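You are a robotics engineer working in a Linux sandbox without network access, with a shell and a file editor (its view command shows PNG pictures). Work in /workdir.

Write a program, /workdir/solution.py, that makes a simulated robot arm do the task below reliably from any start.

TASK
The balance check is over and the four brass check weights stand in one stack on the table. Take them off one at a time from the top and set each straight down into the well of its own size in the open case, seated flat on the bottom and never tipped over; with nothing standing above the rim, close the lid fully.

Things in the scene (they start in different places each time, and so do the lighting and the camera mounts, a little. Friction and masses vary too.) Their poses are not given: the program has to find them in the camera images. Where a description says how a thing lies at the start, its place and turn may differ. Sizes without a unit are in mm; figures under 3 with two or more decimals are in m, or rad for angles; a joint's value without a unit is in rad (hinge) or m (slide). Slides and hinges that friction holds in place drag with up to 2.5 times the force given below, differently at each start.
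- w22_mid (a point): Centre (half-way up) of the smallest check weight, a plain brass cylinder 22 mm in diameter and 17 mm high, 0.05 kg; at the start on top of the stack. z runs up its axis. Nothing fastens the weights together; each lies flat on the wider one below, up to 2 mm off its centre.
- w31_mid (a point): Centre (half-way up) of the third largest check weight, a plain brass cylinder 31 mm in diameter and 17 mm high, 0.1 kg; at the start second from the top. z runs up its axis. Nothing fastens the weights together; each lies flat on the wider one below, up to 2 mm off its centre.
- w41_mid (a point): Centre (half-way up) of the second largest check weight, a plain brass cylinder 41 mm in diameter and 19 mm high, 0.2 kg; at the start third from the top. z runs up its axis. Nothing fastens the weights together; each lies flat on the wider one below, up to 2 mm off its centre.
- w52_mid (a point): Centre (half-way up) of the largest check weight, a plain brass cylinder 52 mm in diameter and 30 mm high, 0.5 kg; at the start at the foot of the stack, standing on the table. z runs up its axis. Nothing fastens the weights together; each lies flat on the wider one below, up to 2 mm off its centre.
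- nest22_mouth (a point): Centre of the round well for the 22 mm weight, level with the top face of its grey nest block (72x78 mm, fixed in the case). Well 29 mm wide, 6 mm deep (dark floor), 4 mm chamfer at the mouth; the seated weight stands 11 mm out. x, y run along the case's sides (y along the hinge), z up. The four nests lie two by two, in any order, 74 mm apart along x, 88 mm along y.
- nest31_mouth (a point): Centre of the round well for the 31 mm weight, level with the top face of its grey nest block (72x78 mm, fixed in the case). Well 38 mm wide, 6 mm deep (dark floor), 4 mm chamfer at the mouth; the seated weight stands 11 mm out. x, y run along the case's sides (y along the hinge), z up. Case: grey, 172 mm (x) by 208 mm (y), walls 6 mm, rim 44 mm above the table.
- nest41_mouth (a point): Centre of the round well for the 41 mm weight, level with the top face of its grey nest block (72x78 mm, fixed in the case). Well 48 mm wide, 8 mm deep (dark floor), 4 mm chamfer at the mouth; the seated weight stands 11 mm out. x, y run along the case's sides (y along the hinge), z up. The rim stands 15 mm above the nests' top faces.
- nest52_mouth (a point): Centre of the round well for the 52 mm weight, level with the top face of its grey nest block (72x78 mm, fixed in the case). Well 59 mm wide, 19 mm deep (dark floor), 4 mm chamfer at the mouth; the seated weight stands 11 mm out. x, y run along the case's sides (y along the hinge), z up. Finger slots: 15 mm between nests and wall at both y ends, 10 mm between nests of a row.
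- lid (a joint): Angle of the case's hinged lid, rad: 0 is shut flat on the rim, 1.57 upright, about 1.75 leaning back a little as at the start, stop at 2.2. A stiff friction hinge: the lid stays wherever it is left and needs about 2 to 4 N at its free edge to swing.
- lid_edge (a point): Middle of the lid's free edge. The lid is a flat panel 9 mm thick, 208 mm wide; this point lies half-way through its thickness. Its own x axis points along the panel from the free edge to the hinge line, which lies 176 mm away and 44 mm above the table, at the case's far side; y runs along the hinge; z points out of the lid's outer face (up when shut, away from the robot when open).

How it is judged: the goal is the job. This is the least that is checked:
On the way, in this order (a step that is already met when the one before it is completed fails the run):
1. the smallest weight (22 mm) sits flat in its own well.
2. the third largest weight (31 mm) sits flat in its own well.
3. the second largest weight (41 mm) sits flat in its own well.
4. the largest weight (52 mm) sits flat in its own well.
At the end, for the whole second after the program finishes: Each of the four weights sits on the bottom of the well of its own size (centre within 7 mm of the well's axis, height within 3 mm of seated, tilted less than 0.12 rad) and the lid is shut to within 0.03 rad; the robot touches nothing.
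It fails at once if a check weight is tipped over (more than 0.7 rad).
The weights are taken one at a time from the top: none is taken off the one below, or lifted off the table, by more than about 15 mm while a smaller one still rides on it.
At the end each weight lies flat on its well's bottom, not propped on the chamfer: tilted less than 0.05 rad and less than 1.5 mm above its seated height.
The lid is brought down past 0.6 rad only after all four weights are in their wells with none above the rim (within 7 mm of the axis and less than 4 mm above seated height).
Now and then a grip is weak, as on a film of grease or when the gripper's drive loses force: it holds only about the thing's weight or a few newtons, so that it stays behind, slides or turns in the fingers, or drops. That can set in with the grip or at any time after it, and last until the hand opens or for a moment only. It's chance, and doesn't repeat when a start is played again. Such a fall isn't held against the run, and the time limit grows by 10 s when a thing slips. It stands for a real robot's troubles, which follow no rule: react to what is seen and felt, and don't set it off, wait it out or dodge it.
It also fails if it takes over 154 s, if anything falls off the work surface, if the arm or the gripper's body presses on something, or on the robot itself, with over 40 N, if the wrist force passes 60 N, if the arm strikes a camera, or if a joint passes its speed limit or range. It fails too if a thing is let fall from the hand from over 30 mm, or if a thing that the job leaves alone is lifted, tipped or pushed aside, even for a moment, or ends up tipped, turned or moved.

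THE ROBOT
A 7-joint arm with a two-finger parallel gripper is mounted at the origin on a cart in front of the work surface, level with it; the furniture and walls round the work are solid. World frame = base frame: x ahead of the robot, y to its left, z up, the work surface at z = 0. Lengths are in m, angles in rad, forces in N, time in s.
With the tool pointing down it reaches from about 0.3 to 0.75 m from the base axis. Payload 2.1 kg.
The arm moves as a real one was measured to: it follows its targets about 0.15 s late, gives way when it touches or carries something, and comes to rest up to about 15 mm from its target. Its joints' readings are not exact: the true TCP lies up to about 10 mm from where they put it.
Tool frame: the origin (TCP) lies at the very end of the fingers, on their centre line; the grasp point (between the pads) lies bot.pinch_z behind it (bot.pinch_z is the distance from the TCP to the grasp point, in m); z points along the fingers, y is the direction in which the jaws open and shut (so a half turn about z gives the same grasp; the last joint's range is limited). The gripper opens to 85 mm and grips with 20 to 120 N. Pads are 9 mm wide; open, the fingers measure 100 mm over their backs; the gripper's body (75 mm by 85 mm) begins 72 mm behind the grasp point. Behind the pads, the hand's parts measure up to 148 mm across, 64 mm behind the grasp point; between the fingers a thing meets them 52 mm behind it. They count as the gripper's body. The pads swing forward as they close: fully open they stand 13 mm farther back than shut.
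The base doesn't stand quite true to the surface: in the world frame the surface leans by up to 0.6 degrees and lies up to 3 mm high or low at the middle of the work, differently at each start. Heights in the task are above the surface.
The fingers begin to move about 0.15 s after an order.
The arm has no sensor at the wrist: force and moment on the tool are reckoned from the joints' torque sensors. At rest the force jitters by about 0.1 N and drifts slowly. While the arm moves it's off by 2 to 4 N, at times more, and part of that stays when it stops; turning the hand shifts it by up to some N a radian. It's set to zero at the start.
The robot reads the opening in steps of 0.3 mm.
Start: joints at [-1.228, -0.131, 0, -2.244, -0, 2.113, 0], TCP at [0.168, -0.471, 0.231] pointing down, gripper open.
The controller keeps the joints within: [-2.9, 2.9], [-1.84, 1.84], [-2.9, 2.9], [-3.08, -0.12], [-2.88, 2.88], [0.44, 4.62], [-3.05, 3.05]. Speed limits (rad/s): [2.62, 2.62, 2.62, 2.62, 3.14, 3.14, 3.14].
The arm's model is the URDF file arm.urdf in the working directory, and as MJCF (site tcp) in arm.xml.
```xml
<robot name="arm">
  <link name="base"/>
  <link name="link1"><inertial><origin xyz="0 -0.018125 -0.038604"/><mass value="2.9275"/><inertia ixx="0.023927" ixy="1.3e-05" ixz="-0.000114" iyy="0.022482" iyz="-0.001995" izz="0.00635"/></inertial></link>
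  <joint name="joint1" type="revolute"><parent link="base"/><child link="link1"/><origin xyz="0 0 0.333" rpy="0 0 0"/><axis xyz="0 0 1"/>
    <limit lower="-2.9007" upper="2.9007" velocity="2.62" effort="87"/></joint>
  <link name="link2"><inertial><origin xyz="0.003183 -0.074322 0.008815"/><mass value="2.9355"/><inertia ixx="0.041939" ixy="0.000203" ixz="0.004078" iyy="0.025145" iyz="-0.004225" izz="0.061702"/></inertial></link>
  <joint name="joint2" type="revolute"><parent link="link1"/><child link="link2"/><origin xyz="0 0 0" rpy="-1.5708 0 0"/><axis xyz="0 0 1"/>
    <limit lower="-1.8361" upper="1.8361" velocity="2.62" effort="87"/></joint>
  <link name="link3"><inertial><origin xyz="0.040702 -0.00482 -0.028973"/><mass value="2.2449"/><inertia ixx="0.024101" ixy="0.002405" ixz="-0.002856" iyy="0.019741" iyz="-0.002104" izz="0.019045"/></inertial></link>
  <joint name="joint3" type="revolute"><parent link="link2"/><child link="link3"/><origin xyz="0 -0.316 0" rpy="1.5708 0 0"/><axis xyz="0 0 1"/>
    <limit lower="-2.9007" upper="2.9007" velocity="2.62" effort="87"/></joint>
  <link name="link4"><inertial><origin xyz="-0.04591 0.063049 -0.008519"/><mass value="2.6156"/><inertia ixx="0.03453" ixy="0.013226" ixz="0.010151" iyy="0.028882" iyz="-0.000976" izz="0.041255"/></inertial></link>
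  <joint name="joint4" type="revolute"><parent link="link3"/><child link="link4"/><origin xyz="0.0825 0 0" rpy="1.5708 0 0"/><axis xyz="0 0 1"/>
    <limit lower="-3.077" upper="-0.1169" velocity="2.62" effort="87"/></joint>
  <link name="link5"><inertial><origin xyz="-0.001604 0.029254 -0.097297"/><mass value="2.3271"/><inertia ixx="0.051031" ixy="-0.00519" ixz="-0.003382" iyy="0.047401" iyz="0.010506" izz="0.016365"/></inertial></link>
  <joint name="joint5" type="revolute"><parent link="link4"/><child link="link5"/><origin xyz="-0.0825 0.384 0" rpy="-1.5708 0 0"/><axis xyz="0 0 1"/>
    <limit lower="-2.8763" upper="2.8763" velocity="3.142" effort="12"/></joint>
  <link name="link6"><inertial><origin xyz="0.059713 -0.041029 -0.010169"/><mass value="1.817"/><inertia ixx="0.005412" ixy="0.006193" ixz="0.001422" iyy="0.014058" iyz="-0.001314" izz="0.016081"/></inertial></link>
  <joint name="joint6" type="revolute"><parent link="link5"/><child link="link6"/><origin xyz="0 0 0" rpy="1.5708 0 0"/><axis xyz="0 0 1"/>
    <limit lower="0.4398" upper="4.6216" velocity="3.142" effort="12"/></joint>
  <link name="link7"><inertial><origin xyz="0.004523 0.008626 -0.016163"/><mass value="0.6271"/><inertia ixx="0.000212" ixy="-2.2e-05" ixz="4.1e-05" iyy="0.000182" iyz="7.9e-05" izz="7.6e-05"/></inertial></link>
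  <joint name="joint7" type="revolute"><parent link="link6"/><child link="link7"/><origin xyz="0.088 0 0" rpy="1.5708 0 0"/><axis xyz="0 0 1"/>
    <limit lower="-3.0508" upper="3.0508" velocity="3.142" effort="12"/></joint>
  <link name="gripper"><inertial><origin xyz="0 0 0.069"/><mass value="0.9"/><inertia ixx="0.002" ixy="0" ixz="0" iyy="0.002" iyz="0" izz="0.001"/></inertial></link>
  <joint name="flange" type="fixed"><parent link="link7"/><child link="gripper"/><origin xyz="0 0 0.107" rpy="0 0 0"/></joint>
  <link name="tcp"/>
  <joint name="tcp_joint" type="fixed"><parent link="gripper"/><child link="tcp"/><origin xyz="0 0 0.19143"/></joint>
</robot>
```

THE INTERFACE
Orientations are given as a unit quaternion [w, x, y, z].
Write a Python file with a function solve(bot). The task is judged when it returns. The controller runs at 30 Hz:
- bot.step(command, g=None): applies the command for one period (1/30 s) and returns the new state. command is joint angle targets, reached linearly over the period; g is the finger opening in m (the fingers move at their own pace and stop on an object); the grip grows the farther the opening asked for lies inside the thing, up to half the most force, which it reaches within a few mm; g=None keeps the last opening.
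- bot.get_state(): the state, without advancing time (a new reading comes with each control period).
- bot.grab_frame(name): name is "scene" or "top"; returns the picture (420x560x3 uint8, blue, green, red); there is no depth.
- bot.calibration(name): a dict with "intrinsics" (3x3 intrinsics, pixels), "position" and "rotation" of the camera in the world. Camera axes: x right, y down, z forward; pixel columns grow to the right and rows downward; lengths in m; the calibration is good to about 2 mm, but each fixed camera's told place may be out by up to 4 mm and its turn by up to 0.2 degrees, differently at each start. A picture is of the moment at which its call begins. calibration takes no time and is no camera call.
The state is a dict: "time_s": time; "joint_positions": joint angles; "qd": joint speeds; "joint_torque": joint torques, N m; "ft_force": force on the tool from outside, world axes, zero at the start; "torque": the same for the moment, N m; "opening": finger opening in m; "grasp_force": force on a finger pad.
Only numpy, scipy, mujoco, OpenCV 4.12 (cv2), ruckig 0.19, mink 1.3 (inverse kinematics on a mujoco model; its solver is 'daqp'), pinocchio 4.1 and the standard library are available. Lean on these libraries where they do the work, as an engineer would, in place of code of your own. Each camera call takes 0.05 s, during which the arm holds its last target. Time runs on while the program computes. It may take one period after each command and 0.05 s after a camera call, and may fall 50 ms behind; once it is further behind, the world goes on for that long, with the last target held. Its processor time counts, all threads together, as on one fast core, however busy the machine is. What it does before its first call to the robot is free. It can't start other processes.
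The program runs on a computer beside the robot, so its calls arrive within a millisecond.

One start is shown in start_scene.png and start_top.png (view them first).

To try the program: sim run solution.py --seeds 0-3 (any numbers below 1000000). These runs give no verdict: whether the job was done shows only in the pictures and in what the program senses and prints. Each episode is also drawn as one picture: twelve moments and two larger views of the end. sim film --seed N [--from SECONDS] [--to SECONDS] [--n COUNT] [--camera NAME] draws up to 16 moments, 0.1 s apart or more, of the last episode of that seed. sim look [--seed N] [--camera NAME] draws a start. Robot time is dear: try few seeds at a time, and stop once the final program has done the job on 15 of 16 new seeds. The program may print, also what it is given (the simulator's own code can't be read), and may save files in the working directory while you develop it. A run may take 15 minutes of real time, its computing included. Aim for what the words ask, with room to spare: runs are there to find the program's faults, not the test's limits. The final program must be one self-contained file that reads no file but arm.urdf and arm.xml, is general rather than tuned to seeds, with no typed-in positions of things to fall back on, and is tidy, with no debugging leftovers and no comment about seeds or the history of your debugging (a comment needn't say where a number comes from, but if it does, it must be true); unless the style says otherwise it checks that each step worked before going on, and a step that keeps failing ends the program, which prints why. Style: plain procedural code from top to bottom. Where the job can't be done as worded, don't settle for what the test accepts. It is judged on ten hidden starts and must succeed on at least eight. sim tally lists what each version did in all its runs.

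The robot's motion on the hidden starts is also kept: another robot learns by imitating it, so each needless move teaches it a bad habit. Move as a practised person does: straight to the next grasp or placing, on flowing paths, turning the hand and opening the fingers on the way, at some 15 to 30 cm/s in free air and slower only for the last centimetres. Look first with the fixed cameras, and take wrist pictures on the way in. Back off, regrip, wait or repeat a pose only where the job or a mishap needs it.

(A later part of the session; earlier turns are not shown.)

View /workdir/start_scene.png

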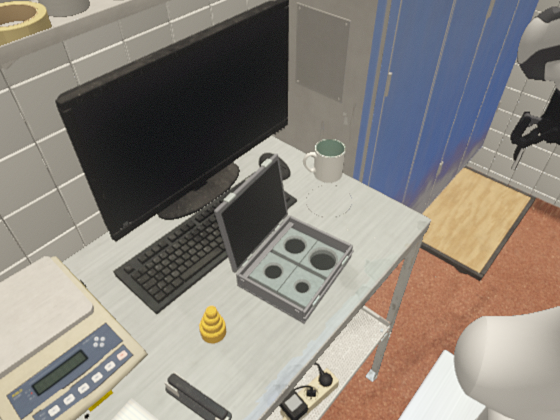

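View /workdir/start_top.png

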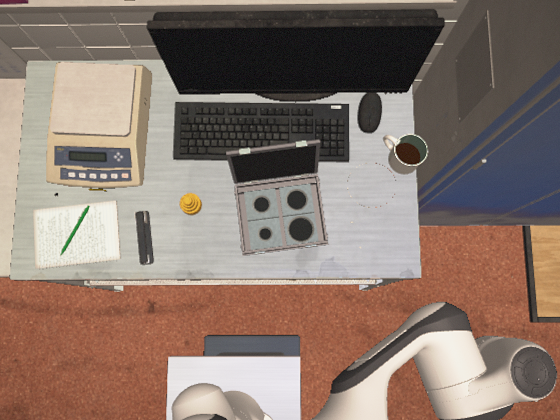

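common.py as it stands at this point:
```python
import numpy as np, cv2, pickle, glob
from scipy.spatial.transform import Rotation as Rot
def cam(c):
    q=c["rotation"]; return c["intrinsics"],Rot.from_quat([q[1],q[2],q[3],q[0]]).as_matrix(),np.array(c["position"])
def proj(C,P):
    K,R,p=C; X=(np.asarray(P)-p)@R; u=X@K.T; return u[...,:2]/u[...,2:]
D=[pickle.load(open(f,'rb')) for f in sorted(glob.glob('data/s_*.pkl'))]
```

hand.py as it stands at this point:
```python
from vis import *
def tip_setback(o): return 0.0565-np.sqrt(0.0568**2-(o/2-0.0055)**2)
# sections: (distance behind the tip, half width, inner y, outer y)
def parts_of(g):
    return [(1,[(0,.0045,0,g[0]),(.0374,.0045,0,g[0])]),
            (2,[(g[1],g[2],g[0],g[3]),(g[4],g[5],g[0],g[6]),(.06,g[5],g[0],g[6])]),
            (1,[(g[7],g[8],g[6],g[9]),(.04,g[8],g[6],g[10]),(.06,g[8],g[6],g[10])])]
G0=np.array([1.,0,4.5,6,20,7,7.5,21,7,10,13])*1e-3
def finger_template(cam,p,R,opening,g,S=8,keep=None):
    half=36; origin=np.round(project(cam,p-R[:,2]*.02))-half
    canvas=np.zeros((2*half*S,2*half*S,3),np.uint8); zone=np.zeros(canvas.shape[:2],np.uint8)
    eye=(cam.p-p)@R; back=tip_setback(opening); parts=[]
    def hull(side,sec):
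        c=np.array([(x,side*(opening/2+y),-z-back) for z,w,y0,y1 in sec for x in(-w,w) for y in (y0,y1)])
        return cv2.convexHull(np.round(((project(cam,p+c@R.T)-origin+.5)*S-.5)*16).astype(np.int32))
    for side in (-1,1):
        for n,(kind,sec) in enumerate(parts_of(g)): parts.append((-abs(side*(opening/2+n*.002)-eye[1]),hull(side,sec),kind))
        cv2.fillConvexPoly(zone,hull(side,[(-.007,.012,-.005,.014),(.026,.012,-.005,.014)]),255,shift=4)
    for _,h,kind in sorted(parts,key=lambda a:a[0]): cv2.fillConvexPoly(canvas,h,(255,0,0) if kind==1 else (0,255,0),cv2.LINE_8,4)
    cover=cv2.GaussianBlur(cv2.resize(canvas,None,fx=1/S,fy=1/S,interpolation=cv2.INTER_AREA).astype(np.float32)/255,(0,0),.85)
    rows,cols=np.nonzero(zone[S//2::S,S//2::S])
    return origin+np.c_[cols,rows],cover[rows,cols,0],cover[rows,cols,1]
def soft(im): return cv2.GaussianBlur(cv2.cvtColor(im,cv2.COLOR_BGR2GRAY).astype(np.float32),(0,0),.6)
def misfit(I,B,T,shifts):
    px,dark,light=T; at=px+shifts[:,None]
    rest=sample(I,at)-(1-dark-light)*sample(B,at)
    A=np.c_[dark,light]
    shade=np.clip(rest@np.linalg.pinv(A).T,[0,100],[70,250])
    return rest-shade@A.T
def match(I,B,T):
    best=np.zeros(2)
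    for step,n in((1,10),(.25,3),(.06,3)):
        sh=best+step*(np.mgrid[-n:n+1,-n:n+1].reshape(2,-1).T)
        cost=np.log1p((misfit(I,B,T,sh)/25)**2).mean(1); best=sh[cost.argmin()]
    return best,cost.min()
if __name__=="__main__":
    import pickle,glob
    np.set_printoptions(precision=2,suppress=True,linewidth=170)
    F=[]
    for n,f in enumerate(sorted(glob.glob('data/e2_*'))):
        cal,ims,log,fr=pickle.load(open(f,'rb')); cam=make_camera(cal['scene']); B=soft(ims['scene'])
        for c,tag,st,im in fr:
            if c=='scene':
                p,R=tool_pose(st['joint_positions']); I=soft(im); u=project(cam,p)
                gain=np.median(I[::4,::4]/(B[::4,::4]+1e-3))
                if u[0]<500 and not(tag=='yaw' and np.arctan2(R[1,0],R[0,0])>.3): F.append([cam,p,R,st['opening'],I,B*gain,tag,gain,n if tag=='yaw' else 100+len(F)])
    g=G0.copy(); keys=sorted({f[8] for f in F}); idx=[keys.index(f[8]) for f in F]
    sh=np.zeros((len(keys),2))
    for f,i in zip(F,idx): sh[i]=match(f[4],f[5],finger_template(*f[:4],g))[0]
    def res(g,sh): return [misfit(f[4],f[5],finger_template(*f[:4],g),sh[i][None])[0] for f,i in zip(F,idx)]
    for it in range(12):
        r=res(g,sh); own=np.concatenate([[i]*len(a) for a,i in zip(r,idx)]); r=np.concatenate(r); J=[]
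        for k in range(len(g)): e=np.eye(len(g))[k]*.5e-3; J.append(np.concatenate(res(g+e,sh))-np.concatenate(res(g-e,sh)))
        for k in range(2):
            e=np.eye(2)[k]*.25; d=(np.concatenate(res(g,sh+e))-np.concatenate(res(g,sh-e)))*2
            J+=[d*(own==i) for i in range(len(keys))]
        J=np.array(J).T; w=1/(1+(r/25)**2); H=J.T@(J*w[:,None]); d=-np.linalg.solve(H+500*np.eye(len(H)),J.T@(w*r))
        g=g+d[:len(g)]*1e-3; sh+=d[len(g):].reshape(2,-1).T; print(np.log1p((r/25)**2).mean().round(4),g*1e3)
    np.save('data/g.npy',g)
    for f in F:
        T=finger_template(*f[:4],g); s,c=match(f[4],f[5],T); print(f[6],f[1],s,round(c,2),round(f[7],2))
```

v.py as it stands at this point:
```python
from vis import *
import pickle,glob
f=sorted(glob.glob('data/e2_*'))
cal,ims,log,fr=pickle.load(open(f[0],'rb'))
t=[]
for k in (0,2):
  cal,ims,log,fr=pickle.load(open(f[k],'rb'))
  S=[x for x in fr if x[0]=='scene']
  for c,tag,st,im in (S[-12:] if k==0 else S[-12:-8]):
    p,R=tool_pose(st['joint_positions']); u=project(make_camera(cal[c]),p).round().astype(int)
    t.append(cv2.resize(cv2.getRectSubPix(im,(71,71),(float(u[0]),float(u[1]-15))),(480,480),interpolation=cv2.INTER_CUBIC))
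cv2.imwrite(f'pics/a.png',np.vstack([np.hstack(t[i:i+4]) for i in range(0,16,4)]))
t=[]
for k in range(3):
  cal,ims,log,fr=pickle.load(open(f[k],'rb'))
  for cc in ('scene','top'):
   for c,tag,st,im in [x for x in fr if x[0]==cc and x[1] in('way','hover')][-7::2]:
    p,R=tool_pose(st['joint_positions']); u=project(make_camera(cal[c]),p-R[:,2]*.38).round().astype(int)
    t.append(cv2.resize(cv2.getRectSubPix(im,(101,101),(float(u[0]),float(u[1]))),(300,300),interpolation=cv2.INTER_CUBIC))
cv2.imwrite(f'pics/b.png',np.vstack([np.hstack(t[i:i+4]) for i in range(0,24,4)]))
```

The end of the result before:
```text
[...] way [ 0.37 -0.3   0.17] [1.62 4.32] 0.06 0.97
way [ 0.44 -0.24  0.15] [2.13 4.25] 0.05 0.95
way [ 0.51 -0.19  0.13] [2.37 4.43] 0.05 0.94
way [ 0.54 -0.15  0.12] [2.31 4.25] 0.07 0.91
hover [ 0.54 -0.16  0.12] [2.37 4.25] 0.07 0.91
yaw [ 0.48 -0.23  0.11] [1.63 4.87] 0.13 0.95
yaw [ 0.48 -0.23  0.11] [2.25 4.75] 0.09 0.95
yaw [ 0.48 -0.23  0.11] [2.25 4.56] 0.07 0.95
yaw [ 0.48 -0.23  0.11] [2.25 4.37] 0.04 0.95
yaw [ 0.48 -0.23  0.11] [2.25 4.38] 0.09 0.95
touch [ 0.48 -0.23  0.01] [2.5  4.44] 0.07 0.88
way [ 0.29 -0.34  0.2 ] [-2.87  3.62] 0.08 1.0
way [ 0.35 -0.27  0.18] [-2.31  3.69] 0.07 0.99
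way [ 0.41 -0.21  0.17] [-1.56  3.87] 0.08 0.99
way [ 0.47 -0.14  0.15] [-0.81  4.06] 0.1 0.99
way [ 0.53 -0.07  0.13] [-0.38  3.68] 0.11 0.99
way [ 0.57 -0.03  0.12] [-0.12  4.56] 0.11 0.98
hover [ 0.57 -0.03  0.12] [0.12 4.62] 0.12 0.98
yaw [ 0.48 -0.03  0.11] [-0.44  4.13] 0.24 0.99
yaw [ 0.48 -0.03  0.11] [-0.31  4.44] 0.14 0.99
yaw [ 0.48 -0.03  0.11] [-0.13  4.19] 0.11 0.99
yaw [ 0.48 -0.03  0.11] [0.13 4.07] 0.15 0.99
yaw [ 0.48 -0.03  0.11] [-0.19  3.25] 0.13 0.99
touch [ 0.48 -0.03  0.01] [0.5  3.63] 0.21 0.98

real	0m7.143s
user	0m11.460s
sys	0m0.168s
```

```bash
cd /workdir; python - <<'E'
s=open('hand.py').read()
s=s[:s.index('def match')]+'''def match(I,B,T):
    best=np.zeros(2)
    for step,n in((1,10),(.25,3),(.06,3)):
        sh=best+step*(np.mgrid[-n:n+1,-n:n+1].reshape(2,-1).T); at=T[0]+sh[:,None]
        cost=np.log1p((misfit(I,B,T,sh)/25)**2).mean(1); empty=np.log1p(((sample(I,at)-sample(B,at))/25)**2).mean(1)
        k=((cost+.1)/(empty+.1)).argmin(); best=sh[k]
    return best,cost[k],empty[k]
G=np.array([.5,0,2,5.7,28,7.5,7.8,25,7.8,11.4,12])*1e-3
def link6(q):
    tool_pose(q); return DATA.xpos[6].copy(),DATA.xmat[6].reshape(3,3).copy()
def cap_rim(q,c):
    p,R=link6(q); Q=Rotation.from_rotvec([c[3],0,c[4]]).as_matrix()
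    return p+(c[:3]+(c[5]*CIRCLE[:,[0,2,1]])@Q.T)@R.T
def cap_edges(I,cam,rim,near_only):
    px=project(cam,rim); t=np.roll(px,-1,0)-np.roll(px,1,0); n=t[:,::-1]*[1,-1]/np.linalg.norm(t,axis=1)[:,None]; n*=np.sign((n*(px-px.mean(0))).sum())
    use=np.ones(len(px),bool)
    if near_only: d=(rim-rim.mean(0))@(cam.p-rim.mean(0)); use=d>.25*d.max()
    px,n=px[use],n[use]
    if px.min()<8 or px[:,0].max()>551: return
    sh=np.mgrid[-14:15,-14:15].reshape(2,-1).T[:,None]
    s=sh[(sample(I,px+sh+n)-sample(I,px+sh-n)).clip(-100,100).sum(1).argmax()]
    steps=np.linspace(-2.5,2.5,21); v=sample(I,(px+s)[:,None]+n[:,None]*steps[:,None]); d=np.diff(v,axis=1); w=np.clip(d-.5*d.max(1,keepdims=True),0,None)
    ok=v.max(1)-v[:,0]>60
    e=px+s+n*((w@(steps[1:]+steps[:-1])/2)/(w.sum(1)+1e-6))[:,None]
    return e[ok],n[ok],np.nonzero(use)[0][ok]
'''
open('hand.py','w').write(s)
E
cat > v.py <<'E'
from hand import *
import pickle,glob
np.set_printoptions(precision=2,suppress=True,linewidth=170)
c=np.array([.088,.082,0,0,0,.034]); print(link6(np.array([0,0,0,-1.57,0,1.57,0])))
for it in range(3):
  O=[];t=[]
  for n,f in enumerate(sorted(glob.glob('data/e2_*'))):
    cal,ims,log,fr=pickle.load(open(f,'rb'))
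    for cc,tag,st,im in fr:
        cam=make_camera(cal[cc]); q=st['joint_positions']; e=cap_edges(soft(im),cam,cap_rim(q,c),cc=='scene')
        if e is not None and len(e[0])>8:
            O.append((cam,q,e,cc,n))
            u=project(cam,cap_rim(q,c)).mean(0).round(); a=cv2.resize(cv2.getRectSubPix(im,(71,71),tuple(u)),None,fx=3,fy=3)
            for p in e[0]: cv2.circle(a,((p-u+35.5)*3).astype(int),1,(0,0,255),-1)
            t.append(a)
  def res(x): return np.concatenate([((project(cam,cap_rim(q,x[:6]))[e[2]]+x[6+2*i:8+2*i]-e[0])*e[1]).sum(1) for i,(cam,q,e,cc,n) in enumerate(O)]+[x[6:]*.03])
  r=least_squares(res,np.r_[c,np.zeros(2*len(O))],x_scale=np.r_[[1e-3]*3,.01,.01,1e-3,np.ones(2*len(O))],loss='soft_l1',f_scale=.3); c=r.x[:6]; print(c*1e3,np.median(abs(r.fun)))
for i,o in enumerate(O): print(o[4],o[3],tool_pose(o[1])[0],len(o[2][0]),r.x[6+2*i:8+2*i])
t=t[::2];t+=[t[0]*0]*8; cv2.imwrite('pics/a.png',np.vstack([np.hstack(t[i:i+8]) for i in range(0,len(t)-8,8)]))
E
python v.py
```

View /workdir/pics/a.png

```text
(array([0.47, 0.  , 0.73]), array([[ 1.,  0., -0.],
       [-0., -0., -1.],
       [-0.,  1., -0.]]))
[  81.15   72.91   -3.79  -17.59 -166.85   33.75] 0.1090644802647319
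[  78.78   78.74   -4.88   -3.54 -175.8    33.56] 0.10098313225907507
[  78.14   79.44   -5.46   -2.7  -176.24   33.54] 0.10000960727172502
0 top [ 0.17 -0.47  0.23] 21 [ 5.21 -1.87]
0 top [ 0.2  -0.45  0.22] 20 [ 5.8  -1.51]
0 top [ 0.28 -0.41  0.19] 23 [ 5.79 -2.29]
0 top [ 0.36 -0.36  0.17] 28 [ 5.54 -2.95]
0 top [ 0.43 -0.32  0.15] 31 [ 5.23 -3.33]
0 top [ 0.51 -0.28  0.13] 32 [ 4.58 -3.72]
0 scene [ 0.52 -0.27  0.12] 13 [-0.96  7.45]
0 top [ 0.52 -0.27  0.12] 30 [ 4.37 -3.95]
0 scene [ 0.52 -0.27  0.12] 13 [-0.95  7.47]
0 top [ 0.52 -0.27  0.12] 30 [ 4.38 -3.85]
0 scene [ 0.46 -0.34  0.11] 13 [-1.08  7.31]
0 top [ 0.46 -0.34  0.11] 20 [ 4.21 -3.28]
0 scene [ 0.46 -0.34  0.11] 13 [-1.06  7.32]
0 top [ 0.46 -0.34  0.11] 21 [ 4.3  -3.24]
0 scene [ 0.46 -0.34  0.11] 13 [-1.2  7.3]
0 top [ 0.46 -0.34  0.11] 24 [ 4.43 -3.24]
0 scene [ 0.46 -0.34  0.11] 13 [-1.15  7.3 ]
0 top [ 0.46 -0.34  0.11] 28 [ 4.37 -3.17]
0 scene [ 0.46 -0.34  0.11] 13 [-1.29  7.33]
0 top [ 0.46 -0.34  0.11] 26 [ 4.18 -3.38]
0 scene [ 0.46 -0.34  0.11] 13 [-1.24  7.33]
0 top [ 0.46 -0.34  0.11] 24 [ 4.23 -3.43]
0 scene [ 0.46 -0.34  0.11] 13 [-1.13  7.33]
0 top [ 0.46 -0.34  0.11] 20 [ 4.26 -3.28]
0 top [ 0.46 -0.34  0.  ] 29 [ 3.66 -2.86]
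1 top [ 0.2  -0.45  0.22] 22 [ 5.02 -1.86]
1 top [ 0.27 -0.39  0.2 ] 23 [ 5.38 -2.76]
1 top [ 0.34 -0.33  0.18] 30 [ 5.39 -3.62]
1 top [ 0.41 -0.27  0.16] 32 [ 5.19 -4.29]
1 scene [ 0.44 -0.24  0.15] 14 [1.65 4.24]
1 top [ 0.47 -0.21  0.14] 30 [ 4.76 -4.56]
1 scene [ 0.51 -0.19  0.13] 14 [1.91 4.01]
1 top [ 0.54 -0.16  0.13] 26 [ 4.39 -4.58]
1 scene [ 0.54 -0.15  0.12] 14 [1.99 4.05]
1 top [ 0.54 -0.16  0.12] 25 [ 4.47 -4.61]
1 scene [ 0.54 -0.16  0.12] 14 [2.02 4.01]
1 top [ 0.54 -0.16  0.12] 26 [ 4.51 -4.54]
1 scene [ 0.48 -0.23  0.11] 14 [2.01 3.73]
1 top [ 0.48 -0.23  0.11] 31 [ 4.4  -4.15]
1 scene [ 0.48 -0.23  0.11] 14 [2.03 3.74]
1 top [ 0.48 -0.23  0.11] 31 [ 4.41 -4.15]
1 scene [ 0.48 -0.23  0.11] 14 [2.06 3.73]
1 top [ 0.48 -0.23  0.11] 31 [ 4.45 -4.16]
1 scene [ 0.48 -0.23  0.11] 14 [2.04 3.74]
1 top [ 0.48 -0.23  0.11] 31 [ 4.54 -4.2 ]
1 scene [ 0.48 -0.23  0.11] 14 [2.08 3.75]
1 top [ 0.48 -0.23  0.11] 31 [ 4.5  -4.22]
1 scene [ 0.48 -0.23  0.11] 14 [1.98 3.72]
1 top [ 0.48 -0.23  0.11] 32 [ 4.45 -4.26]
1 scene [ 0.48 -0.23  0.11] 14 [1.91 3.74]
1 top [ 0.48 -0.23  0.11] 31 [ 4.37 -4.17]
1 top [ 0.48 -0.23  0.01] 32 [ 3.95 -3.52]
2 top [ 0.17 -0.47  0.23] 22 [2.07 1.02]
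2 top [ 0.2  -0.44  0.22] 22 [2.46 0.77]
2 top [ 0.26 -0.37  0.21] 27 [ 3.   -0.18]
2 top [ 0.32 -0.31  0.19] 31 [ 3.15 -1.12]
2 top [ 0.38 -0.24  0.17] 32 [ 3.03 -1.94]
2 scene [ 0.41 -0.21  0.17] 13 [-3.9   5.16]
2 top [ 0.44 -0.17  0.16] 32 [ 2.65 -2.4 ]
2 scene [ 0.47 -0.14  0.15] 13 [-3.53  4.77]
2 top [ 0.5  -0.11  0.14] 28 [ 2.28 -2.48]
2 scene [ 0.53 -0.07  0.13] 13 [-2.76  4.67]
2 top [ 0.56 -0.04  0.13] 24 [ 1.97 -2.36]
2 scene [ 0.57 -0.03  0.12] 13 [-2.42  4.62]
2 top [ 0.57 -0.03  0.12] 23 [ 1.91 -2.42]
2 scene [ 0.57 -0.03  0.12] 13 [-2.41  4.65]
2 top [ 0.57 -0.03  0.12] 23 [ 1.92 -2.39]
2 scene [ 0.48 -0.03  0.11] 14 [-3.6   3.19]
2 top [ 0.48 -0.03  0.11] 32 [ 1.93 -3.17]
2 scene [ 0.48 -0.03  0.11] 14 [-3.57  3.22]
2 top [ 0.48 -0.03  0.11] 32 [ 1.97 -3.16]
2 scene [ 0.48 -0.03  0.11] 14 [-3.59  3.22]
2 top [ 0.48 -0.03  0.11] 32 [ 1.98 -3.17]
2 scene [ 0.48 -0.03  0.11] 14 [-3.58  3.24]
2 top [ 0.48 -0.03  0.11] 32 [ 1.98 -3.19]
2 scene [ 0.48 -0.03  0.11] 14 [-3.58  3.24]
2 top [ 0.48 -0.03  0.11] 32 [ 1.96 -3.2 ]
2 scene [ 0.48 -0.03  0.11] 14 [-3.57  3.23]
2 top [ 0.48 -0.03  0.11] 32 [ 1.98 -3.22]
2 scene [ 0.48 -0.03  0.11] 14 [-3.59  3.24]
2 top [ 0.48 -0.03  0.11] 32 [ 1.93 -3.28]
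2 scene [ 0.48 -0.03  0.01] 14 [-2.79  1.3 ]
2 top [ 0.48 -0.03  0.01] 32 [ 1.52 -2.47]
```

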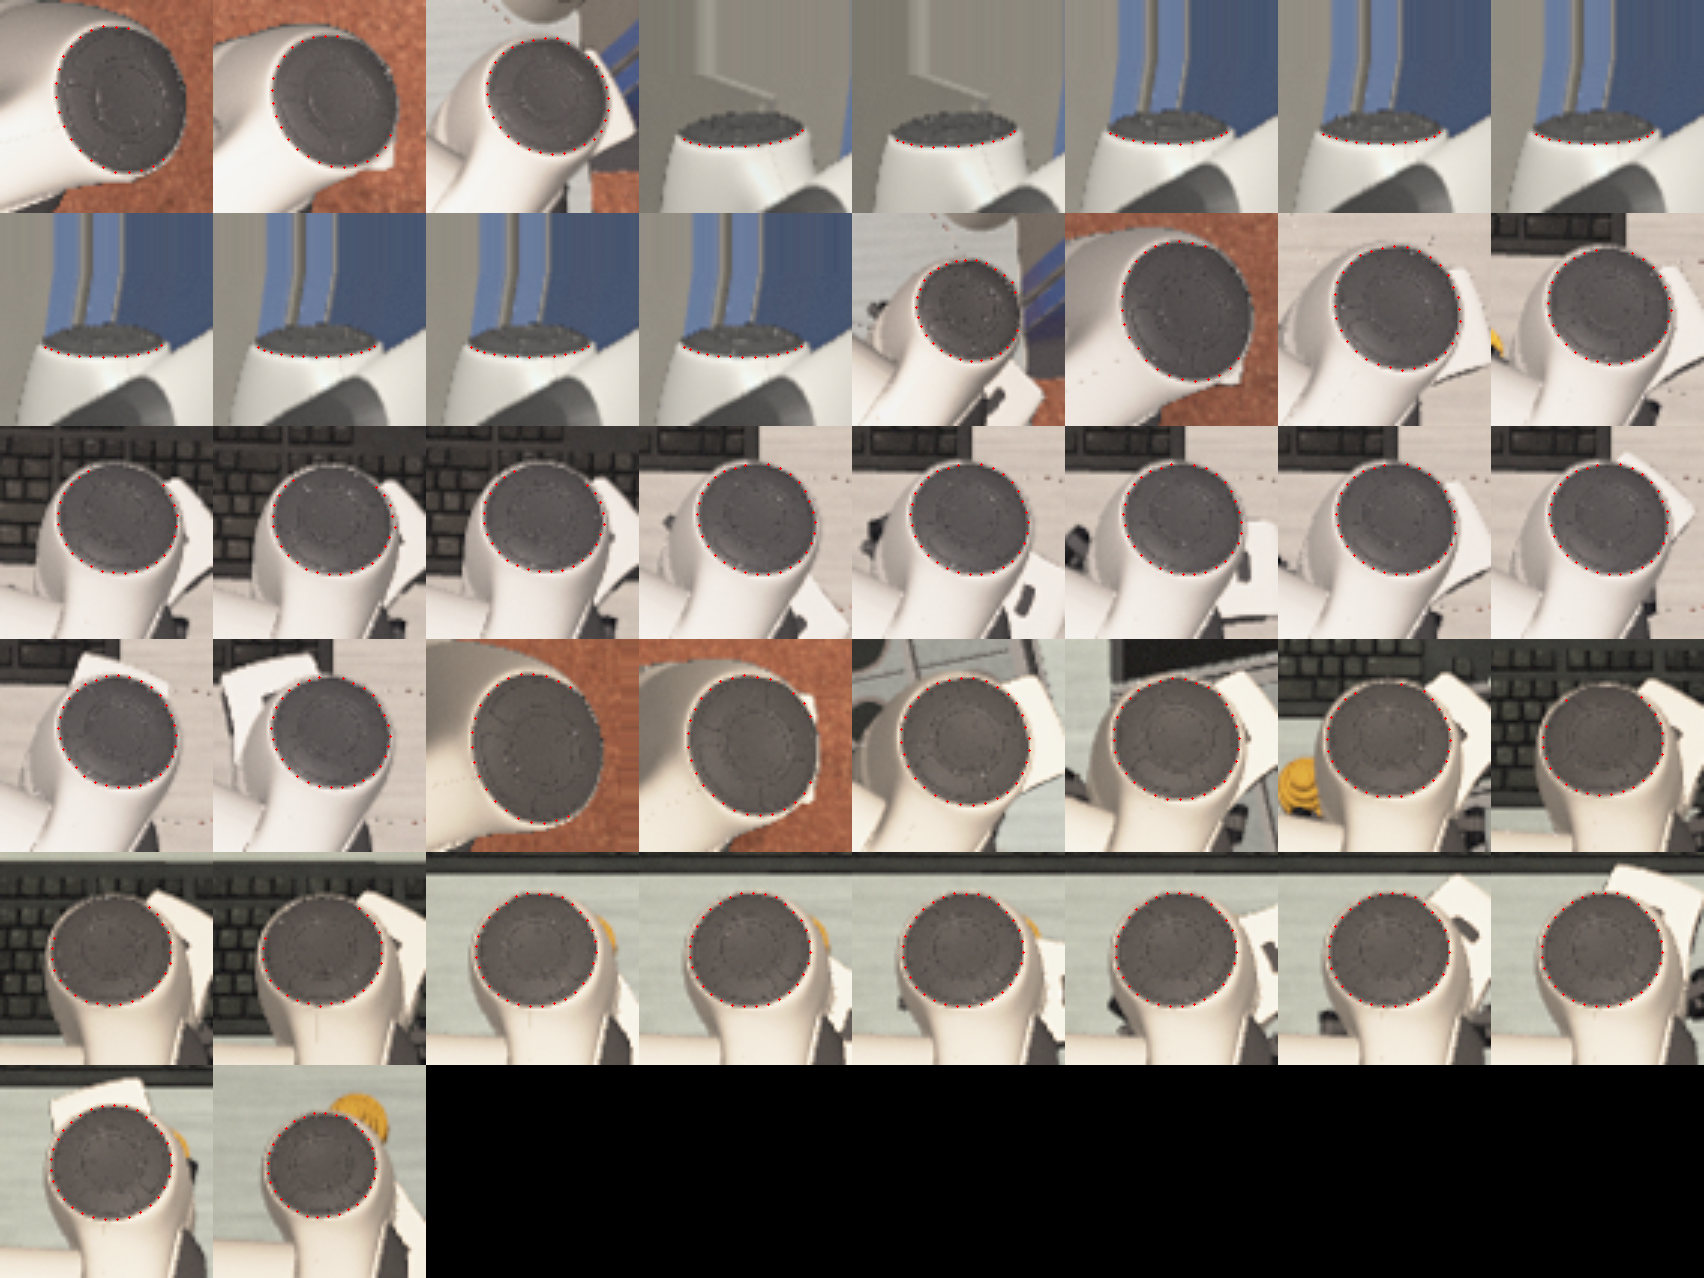

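```bash
cd /workdir; cat > ba.py <<'E'
from hand import *
import pickle,glob,sys
np.set_printoptions(precision=2,suppress=True,linewidth=190)
CAP=np.array([.084,.076,0,0,-.176,.0335])
def grav(q):
    DATA.qpos[:]=q; DATA.qvel[:]=0; mujoco.mj_forward(MODEL,DATA); return DATA.qfrc_bias.copy()
def measure(cal,ims,fr):
    cams={c:make_camera(cal[c]) for c in cal}; B=soft(ims['scene'])
    c0,yaw,corners=find_wells(ims['top'],cams['top']); W=np.c_[c0+corners@rot2(yaw).T,WELL_SEEN]
    wells={c:np.array([dark_disc(cv2.cvtColor(ims[c],cv2.COLOR_BGR2GRAY).astype(np.float32),cams[c],W[i],WELL_DIAMETER[i]/2) for i in range(4 if c=='top' else 3)]) for c in cams}
    s,out=find_stack(ims,cams); O=[]; touch=None
    for cc,tag,st,im in fr:
        cam=cams[cc]; q=st['joint_positions']; I=soft(im); rim=cap_rim(q,CAP); e=cap_edges(I,cam,rim,cc=='scene')
        if tag=='touch': touch=(q,grav(q),st['opening'])
        if e is not None and len(e[0])>10:
            sh=np.linalg.lstsq(e[1],((e[0]-project(cam,rim)[e[2]])*e[1]).sum(1))[0]; O.append(('cap',cc,tag,q,grav(q),project(cam,rim.mean(0))+sh))
        p,R=tool_pose(q)
        if cc=='scene' and project(cam,p)[0]<510 and np.arctan2(R[1,0],R[0,0])<.3:
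            sh,c,e=match(I,B*np.median(I[::4,::4]/(B[::4,::4]+1e-3)),finger_template(cam,p,R,st['opening'],G))
            if c<.3 and e>2*c: O.append(('tip',cc,tag,q,grav(q),project(cam,p)+sh))
            else: print('rej',tag,sh,c,e)
    return SimpleNamespace(cams=cams,c0=c0,yaw=yaw,corners=corners,wells=wells,s=s,out=out,O=O,touch=touch)
SIG=np.r_[[.0025]*3,[.002]*3,[.0025]*3,[.002]*3,[.004]*7,.002,.005,.005,.02,.02,.1,[.02]*8,1,1]
GS=np.r_[[.01]*3,.003,[3e-4]*3,.05,.05]
def resid(E,x,g,tags,usetouch,show=False):
    v=x*SIG; g=g*GS
    cams={c:SimpleNamespace(K=E.cams[c].K,p=E.cams[c].p+v[6*i:6*i+3],R=Rotation.from_rotvec(v[6*i+3:6*i+6]).as_matrix()@E.cams[c].R) for i,c in enumerate(('top','scene'))}
    tz=lambda xy:v[19]+(xy-[.5,-.08])@v[20:22]
    def lift(xy,h): return np.c_[xy-np.outer(h,v[20:22]),tz(xy)+h]
    W=lift(E.c0+v[22:24]+E.corners@rot2(E.yaw+v[24]).T,WELL_SEEN); sxy=E.s+v[25:33].reshape(4,2); S=lift(sxy,STACK_BASE)
    r=[x,np.diff(sxy,axis=0).ravel()/.001]
    def pr(c,P):
        u=project(cams[c],P); K=cams[c].K; d=(u-K[:2,2]); return u+d*g[7+(c=='top')]*(d**2).sum(-1,keepdims=True)/K[0,0]**2
    for i,c in enumerate(cams):
        r.append((pr(c,W[:len(E.wells[c])])-E.wells[c]).ravel()/.25); o=E.out[c]; K=cams[c].K; d=o-K[:2,2]; o=o-d*g[7+(c=='top')]*(d**2).sum(-1,keepdims=True)/K[0,0]**2
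        r.append((outline_distance(cams[c],o,S)-v[33+i])/.7)
        if show: print(c,r[-2]*.25,r[-1].std()*.7)
    comp=np.array([0,g[4],g[4],g[5],g[6],g[6],g[6]])
    for kind,c,tag,q,gr,u in E.O:
        if tag not in tags: continue
        qt=q+v[12:19]-comp*gr
        if kind=='cap': p,R=link6(qt); P=p+R@(CAP[:3]+g[:3])
        else: p,R=tool_pose(qt); P=p+R[:,2]*g[3]
        r.append((pr(c,P)-u)/(.2 if kind=='cap' else .4))
        if show: print(kind,c,tag,pr(c,P)-u)
    q,gr,o=E.touch; p,R=tool_pose(q+v[12:19]-comp*gr); t=p[2]-tip_setback(o)-tz(p[:2])-E.h
    if usetouch: r.append([t/.0005])
    return np.concatenate(r),t
def globalfit(Es,free,tags):
    n=len(SIG); from scipy.sparse import block_diag,hstack,vstack
    X=np.zeros((len(Es),n)); g=np.zeros(len(GS))
    for it in range(5):
        A=[];Bm=[];R=[]
        for E,x in zip(Es,X):
            f=lambda x,g:resid(E,x,g,tags,True)[0]; r=f(x,g); R.append(r)
            A.append(np.array([(f(x+e*1e-3,g)-r)/1e-3 for e in np.eye(n)]).T); Bm.append(np.array([(f(x,g+e*1e-3)-r)/1e-3*k for e,k in zip(np.eye(len(g)),free)]).T)
        J=np.hstack([block_diag(A).toarray(),np.vstack(Bm)]); r=np.concatenate(R); H=J.T@J; H[-len(g):,-len(g):]+=np.eye(len(g)); b=J.T@r; b[-len(g):]+=g; d=-np.linalg.solve(H,b)
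        X+=d[:-len(g)].reshape(X.shape); g+=d[-len(g):]
    print('cost',r@r,'g',g*GS*1e3,'\n sd',np.sqrt(np.diag(np.linalg.inv(H))[-len(g):])*GS*1e3)
    return X,g
if __name__=="__main__":
    Es=[]
    for f in sorted(glob.glob('data/e2_*')):
        cal,ims,log,fr=pickle.load(open(f,'rb')); Es.append(measure(cal,ims,fr)); Es[-1].h=0
    for free in ([1,1,1,1,0,0,0,0,0],[1,1,1,1,1,1,1,1,1],[1,1,1,1,1,1,1,0,0]):
        X,g=globalfit(Es,free,('way','hover','touch'))
        for E,x in zip(Es,X):
            r=least_squares(lambda x:resid(E,x,g,('way',),False)[0],x*0); print((x*SIG)[:22]*1e3,'touch err',resid(E,r.x,g,(),False)[1]*1e3)
    resid(Es[2],X[2],g,('way','hover','touch','yaw'),True,True)
E
time python ba.py
```

```text
cost 126.72688324265975 g [ 3.83 -2.9   1.17  0.61  0.    0.    0.    0.    0.  ] 
 sd [ 0.65  0.73  0.69  1.22  0.3   0.3   0.3  50.   50.  ]
[-1.44  1.59 -0.97 -1.57  1.67 -0.32  0.34 -1.85  3.9  -2.61 -0.21 -0.56  3.88  3.37 -2.49 -5.63  0.77 -1.95 -0.    0.71  0.4   3.86] touch err -0.3522722732711813
[-1.77 -1.24  0.45  0.3   1.5  -0.19  1.75  0.44 -1.74 -1.28 -2.37  0.9   0.    7.18  0.19 -3.54  0.6  -1.36  0.    2.81 -1.73  4.01] touch err 2.815560246469482
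[ 1.35 -2.78  2.2  -0.96 -0.62  0.62 -1.83  0.89  1.91 -1.08 -0.24 -1.19  2.53  6.52  0.57 -4.03  1.51 -1.55 -0.    0.42 -1.88 -0.  ] touch err 0.6572876154296922
cost 115.70583780996685 g [ 3.89 -2.12  0.83  0.33  0.09  0.13 -0.02 -9.69 -7.57] 
 sd [0.68 0.79 0.74 1.49 0.05 0.1  0.3  7.87 4.28]
[-0.87  1.78 -1.99 -1.75  1.69 -0.4   0.92 -2.19  3.45 -2.64  0.06 -0.28  3.4   0.74 -1.89 -2.87  1.46 -1.15 -0.    0.35  0.64  3.97] touch err -0.6970682387949416
[-1.39 -1.   -0.39  0.06  1.51 -0.28  2.15 -0.02 -1.96 -1.28 -2.07  1.22 -0.72  4.76  0.67 -0.96  0.98 -0.08  0.    2.49 -1.36  3.65] touch err 2.226992331512166
[ 1.33 -2.56  1.45 -1.14 -0.81  0.5  -1.43  0.03  1.75 -0.85  0.11 -0.69  1.41  4.24  1.13 -1.81  1.59  0.44  0.    0.42 -1.64 -0.61] touch err 0.2756940115674099
cost 119.42003643606884 g [ 3.94 -2.3   1.24 -0.49  0.08  0.18 -0.    0.    0.  ] 
 sd [ 0.67  0.78  0.71  1.4   0.04  0.1   0.3  50.   50.  ]
[-1.36  1.77 -1.39 -1.74  1.86 -0.44  0.32 -1.98  3.61 -2.54  0.14 -0.45  3.85  0.96 -2.34 -3.53  1.23 -1.47 -0.    0.14  0.69  4.53] touch err -0.8548004701230284
[-1.7  -0.95 -0.05 -0.    1.7  -0.4   1.6   0.4  -2.   -1.45 -2.05  1.04 -0.24  4.85  0.47 -1.5   0.79 -0.57 -0.    2.24 -1.56  4.06] touch err 2.362070919947849
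[ 1.32 -2.37  1.5  -1.32 -0.48  0.4  -1.9   0.67  1.6  -1.31  0.14 -0.95  2.09  4.18  1.1  -2.24  1.46 -0.16  0.    0.19 -1.86 -0.72] touch err 0.46840846076320203
top [ 0.09 -0.05  0.04 -0.09 -0.02  0.01 -0.06  0.2 ] 0.09965662870570807
scene [ 0.04 -0.13 -0.03  0.02 -0.09  0.1 ] 0.30755674450387466
cap top way [ 0.07 -0.18]
tip scene way [0.07 0.08]
cap top way [ 0.08 -0.  ]
tip scene way [ 0.03 -0.01]
cap top way [-0.12  0.1 ]
tip scene way [0.13 0.18]
cap top way [-0.09  0.18]
cap scene way [ 0.05 -0.14]
tip scene way [0.08 0.08]
cap top way [-0.02  0.13]
cap scene way [ 0.03 -0.04]
tip scene way [-0.05  0.11]
cap top way [-0.04 -0.02]
cap scene way [-0.11  0.04]
tip scene way [0.02 0.38]
cap top way [ 0.02 -0.11]
cap scene way [-0.02  0.11]
tip scene way [-0.01 -0.26]
cap top way [-0.02 -0.12]
cap scene hover [0.07 0.07]
tip scene hover [-0.01 -0.19]
cap top hover [ 0.01 -0.06]
cap scene yaw [ 0.03 -0.03]
tip scene yaw [ 0.38 -0.15]
cap top yaw [0.07 0.16]
cap scene yaw [ 0.03 -0.04]
tip scene yaw [ 0.25 -0.7 ]
cap top yaw [0.07 0.15]
cap scene yaw [ 0.03 -0.04]
tip scene yaw [ 0.07 -0.14]
cap top yaw [0.08 0.16]
cap scene yaw [ 0.06 -0.04]
tip scene yaw [0.07 0.11]
cap top yaw [0.08 0.15]
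cap scene yaw [ 0.05 -0.03]
tip scene yaw [0.13 0.68]
cap top yaw [0.09 0.17]
cap scene yaw [ 0.06 -0.03]
cap top yaw [0.06 0.23]
cap scene yaw [ 0.08 -0.04]
cap top yaw [0.12 0.28]
cap scene touch [-0.01 -0.04]
tip scene touch [-0.34 -0.16]
cap top touch [0.17 0.05]

real	0m3.255s
user	0m6.605s
sys	0m0.181s
```

```bash
cd /workdir; cat > v.py <<'E'
from common import *
d=D[8]; o=[]
for c in('top','scene'):
    im=cv2.resize((255*(d[c][0]/255)**.6).astype(np.uint8),None,fx=2,fy=2,interpolation=cv2.INTER_CUBIC); C=cam(d[c+'_cal'])
    for x,col in((.75,(0,0,255)),(.80,(0,255,0)),(.85,(255,0,0))):
        P=np.array([[x,.17,.08],[x,-.36,.08],[x,-.36,.42],[x,.17,.42]]); cv2.polylines(im,[(proj(C,P)*2).astype(np.int32)],True,col,1)
    o.append(im)
cv2.imwrite('pics/a.png',np.vstack(o))
E
python v.py
```

View /workdir/pics/a.png

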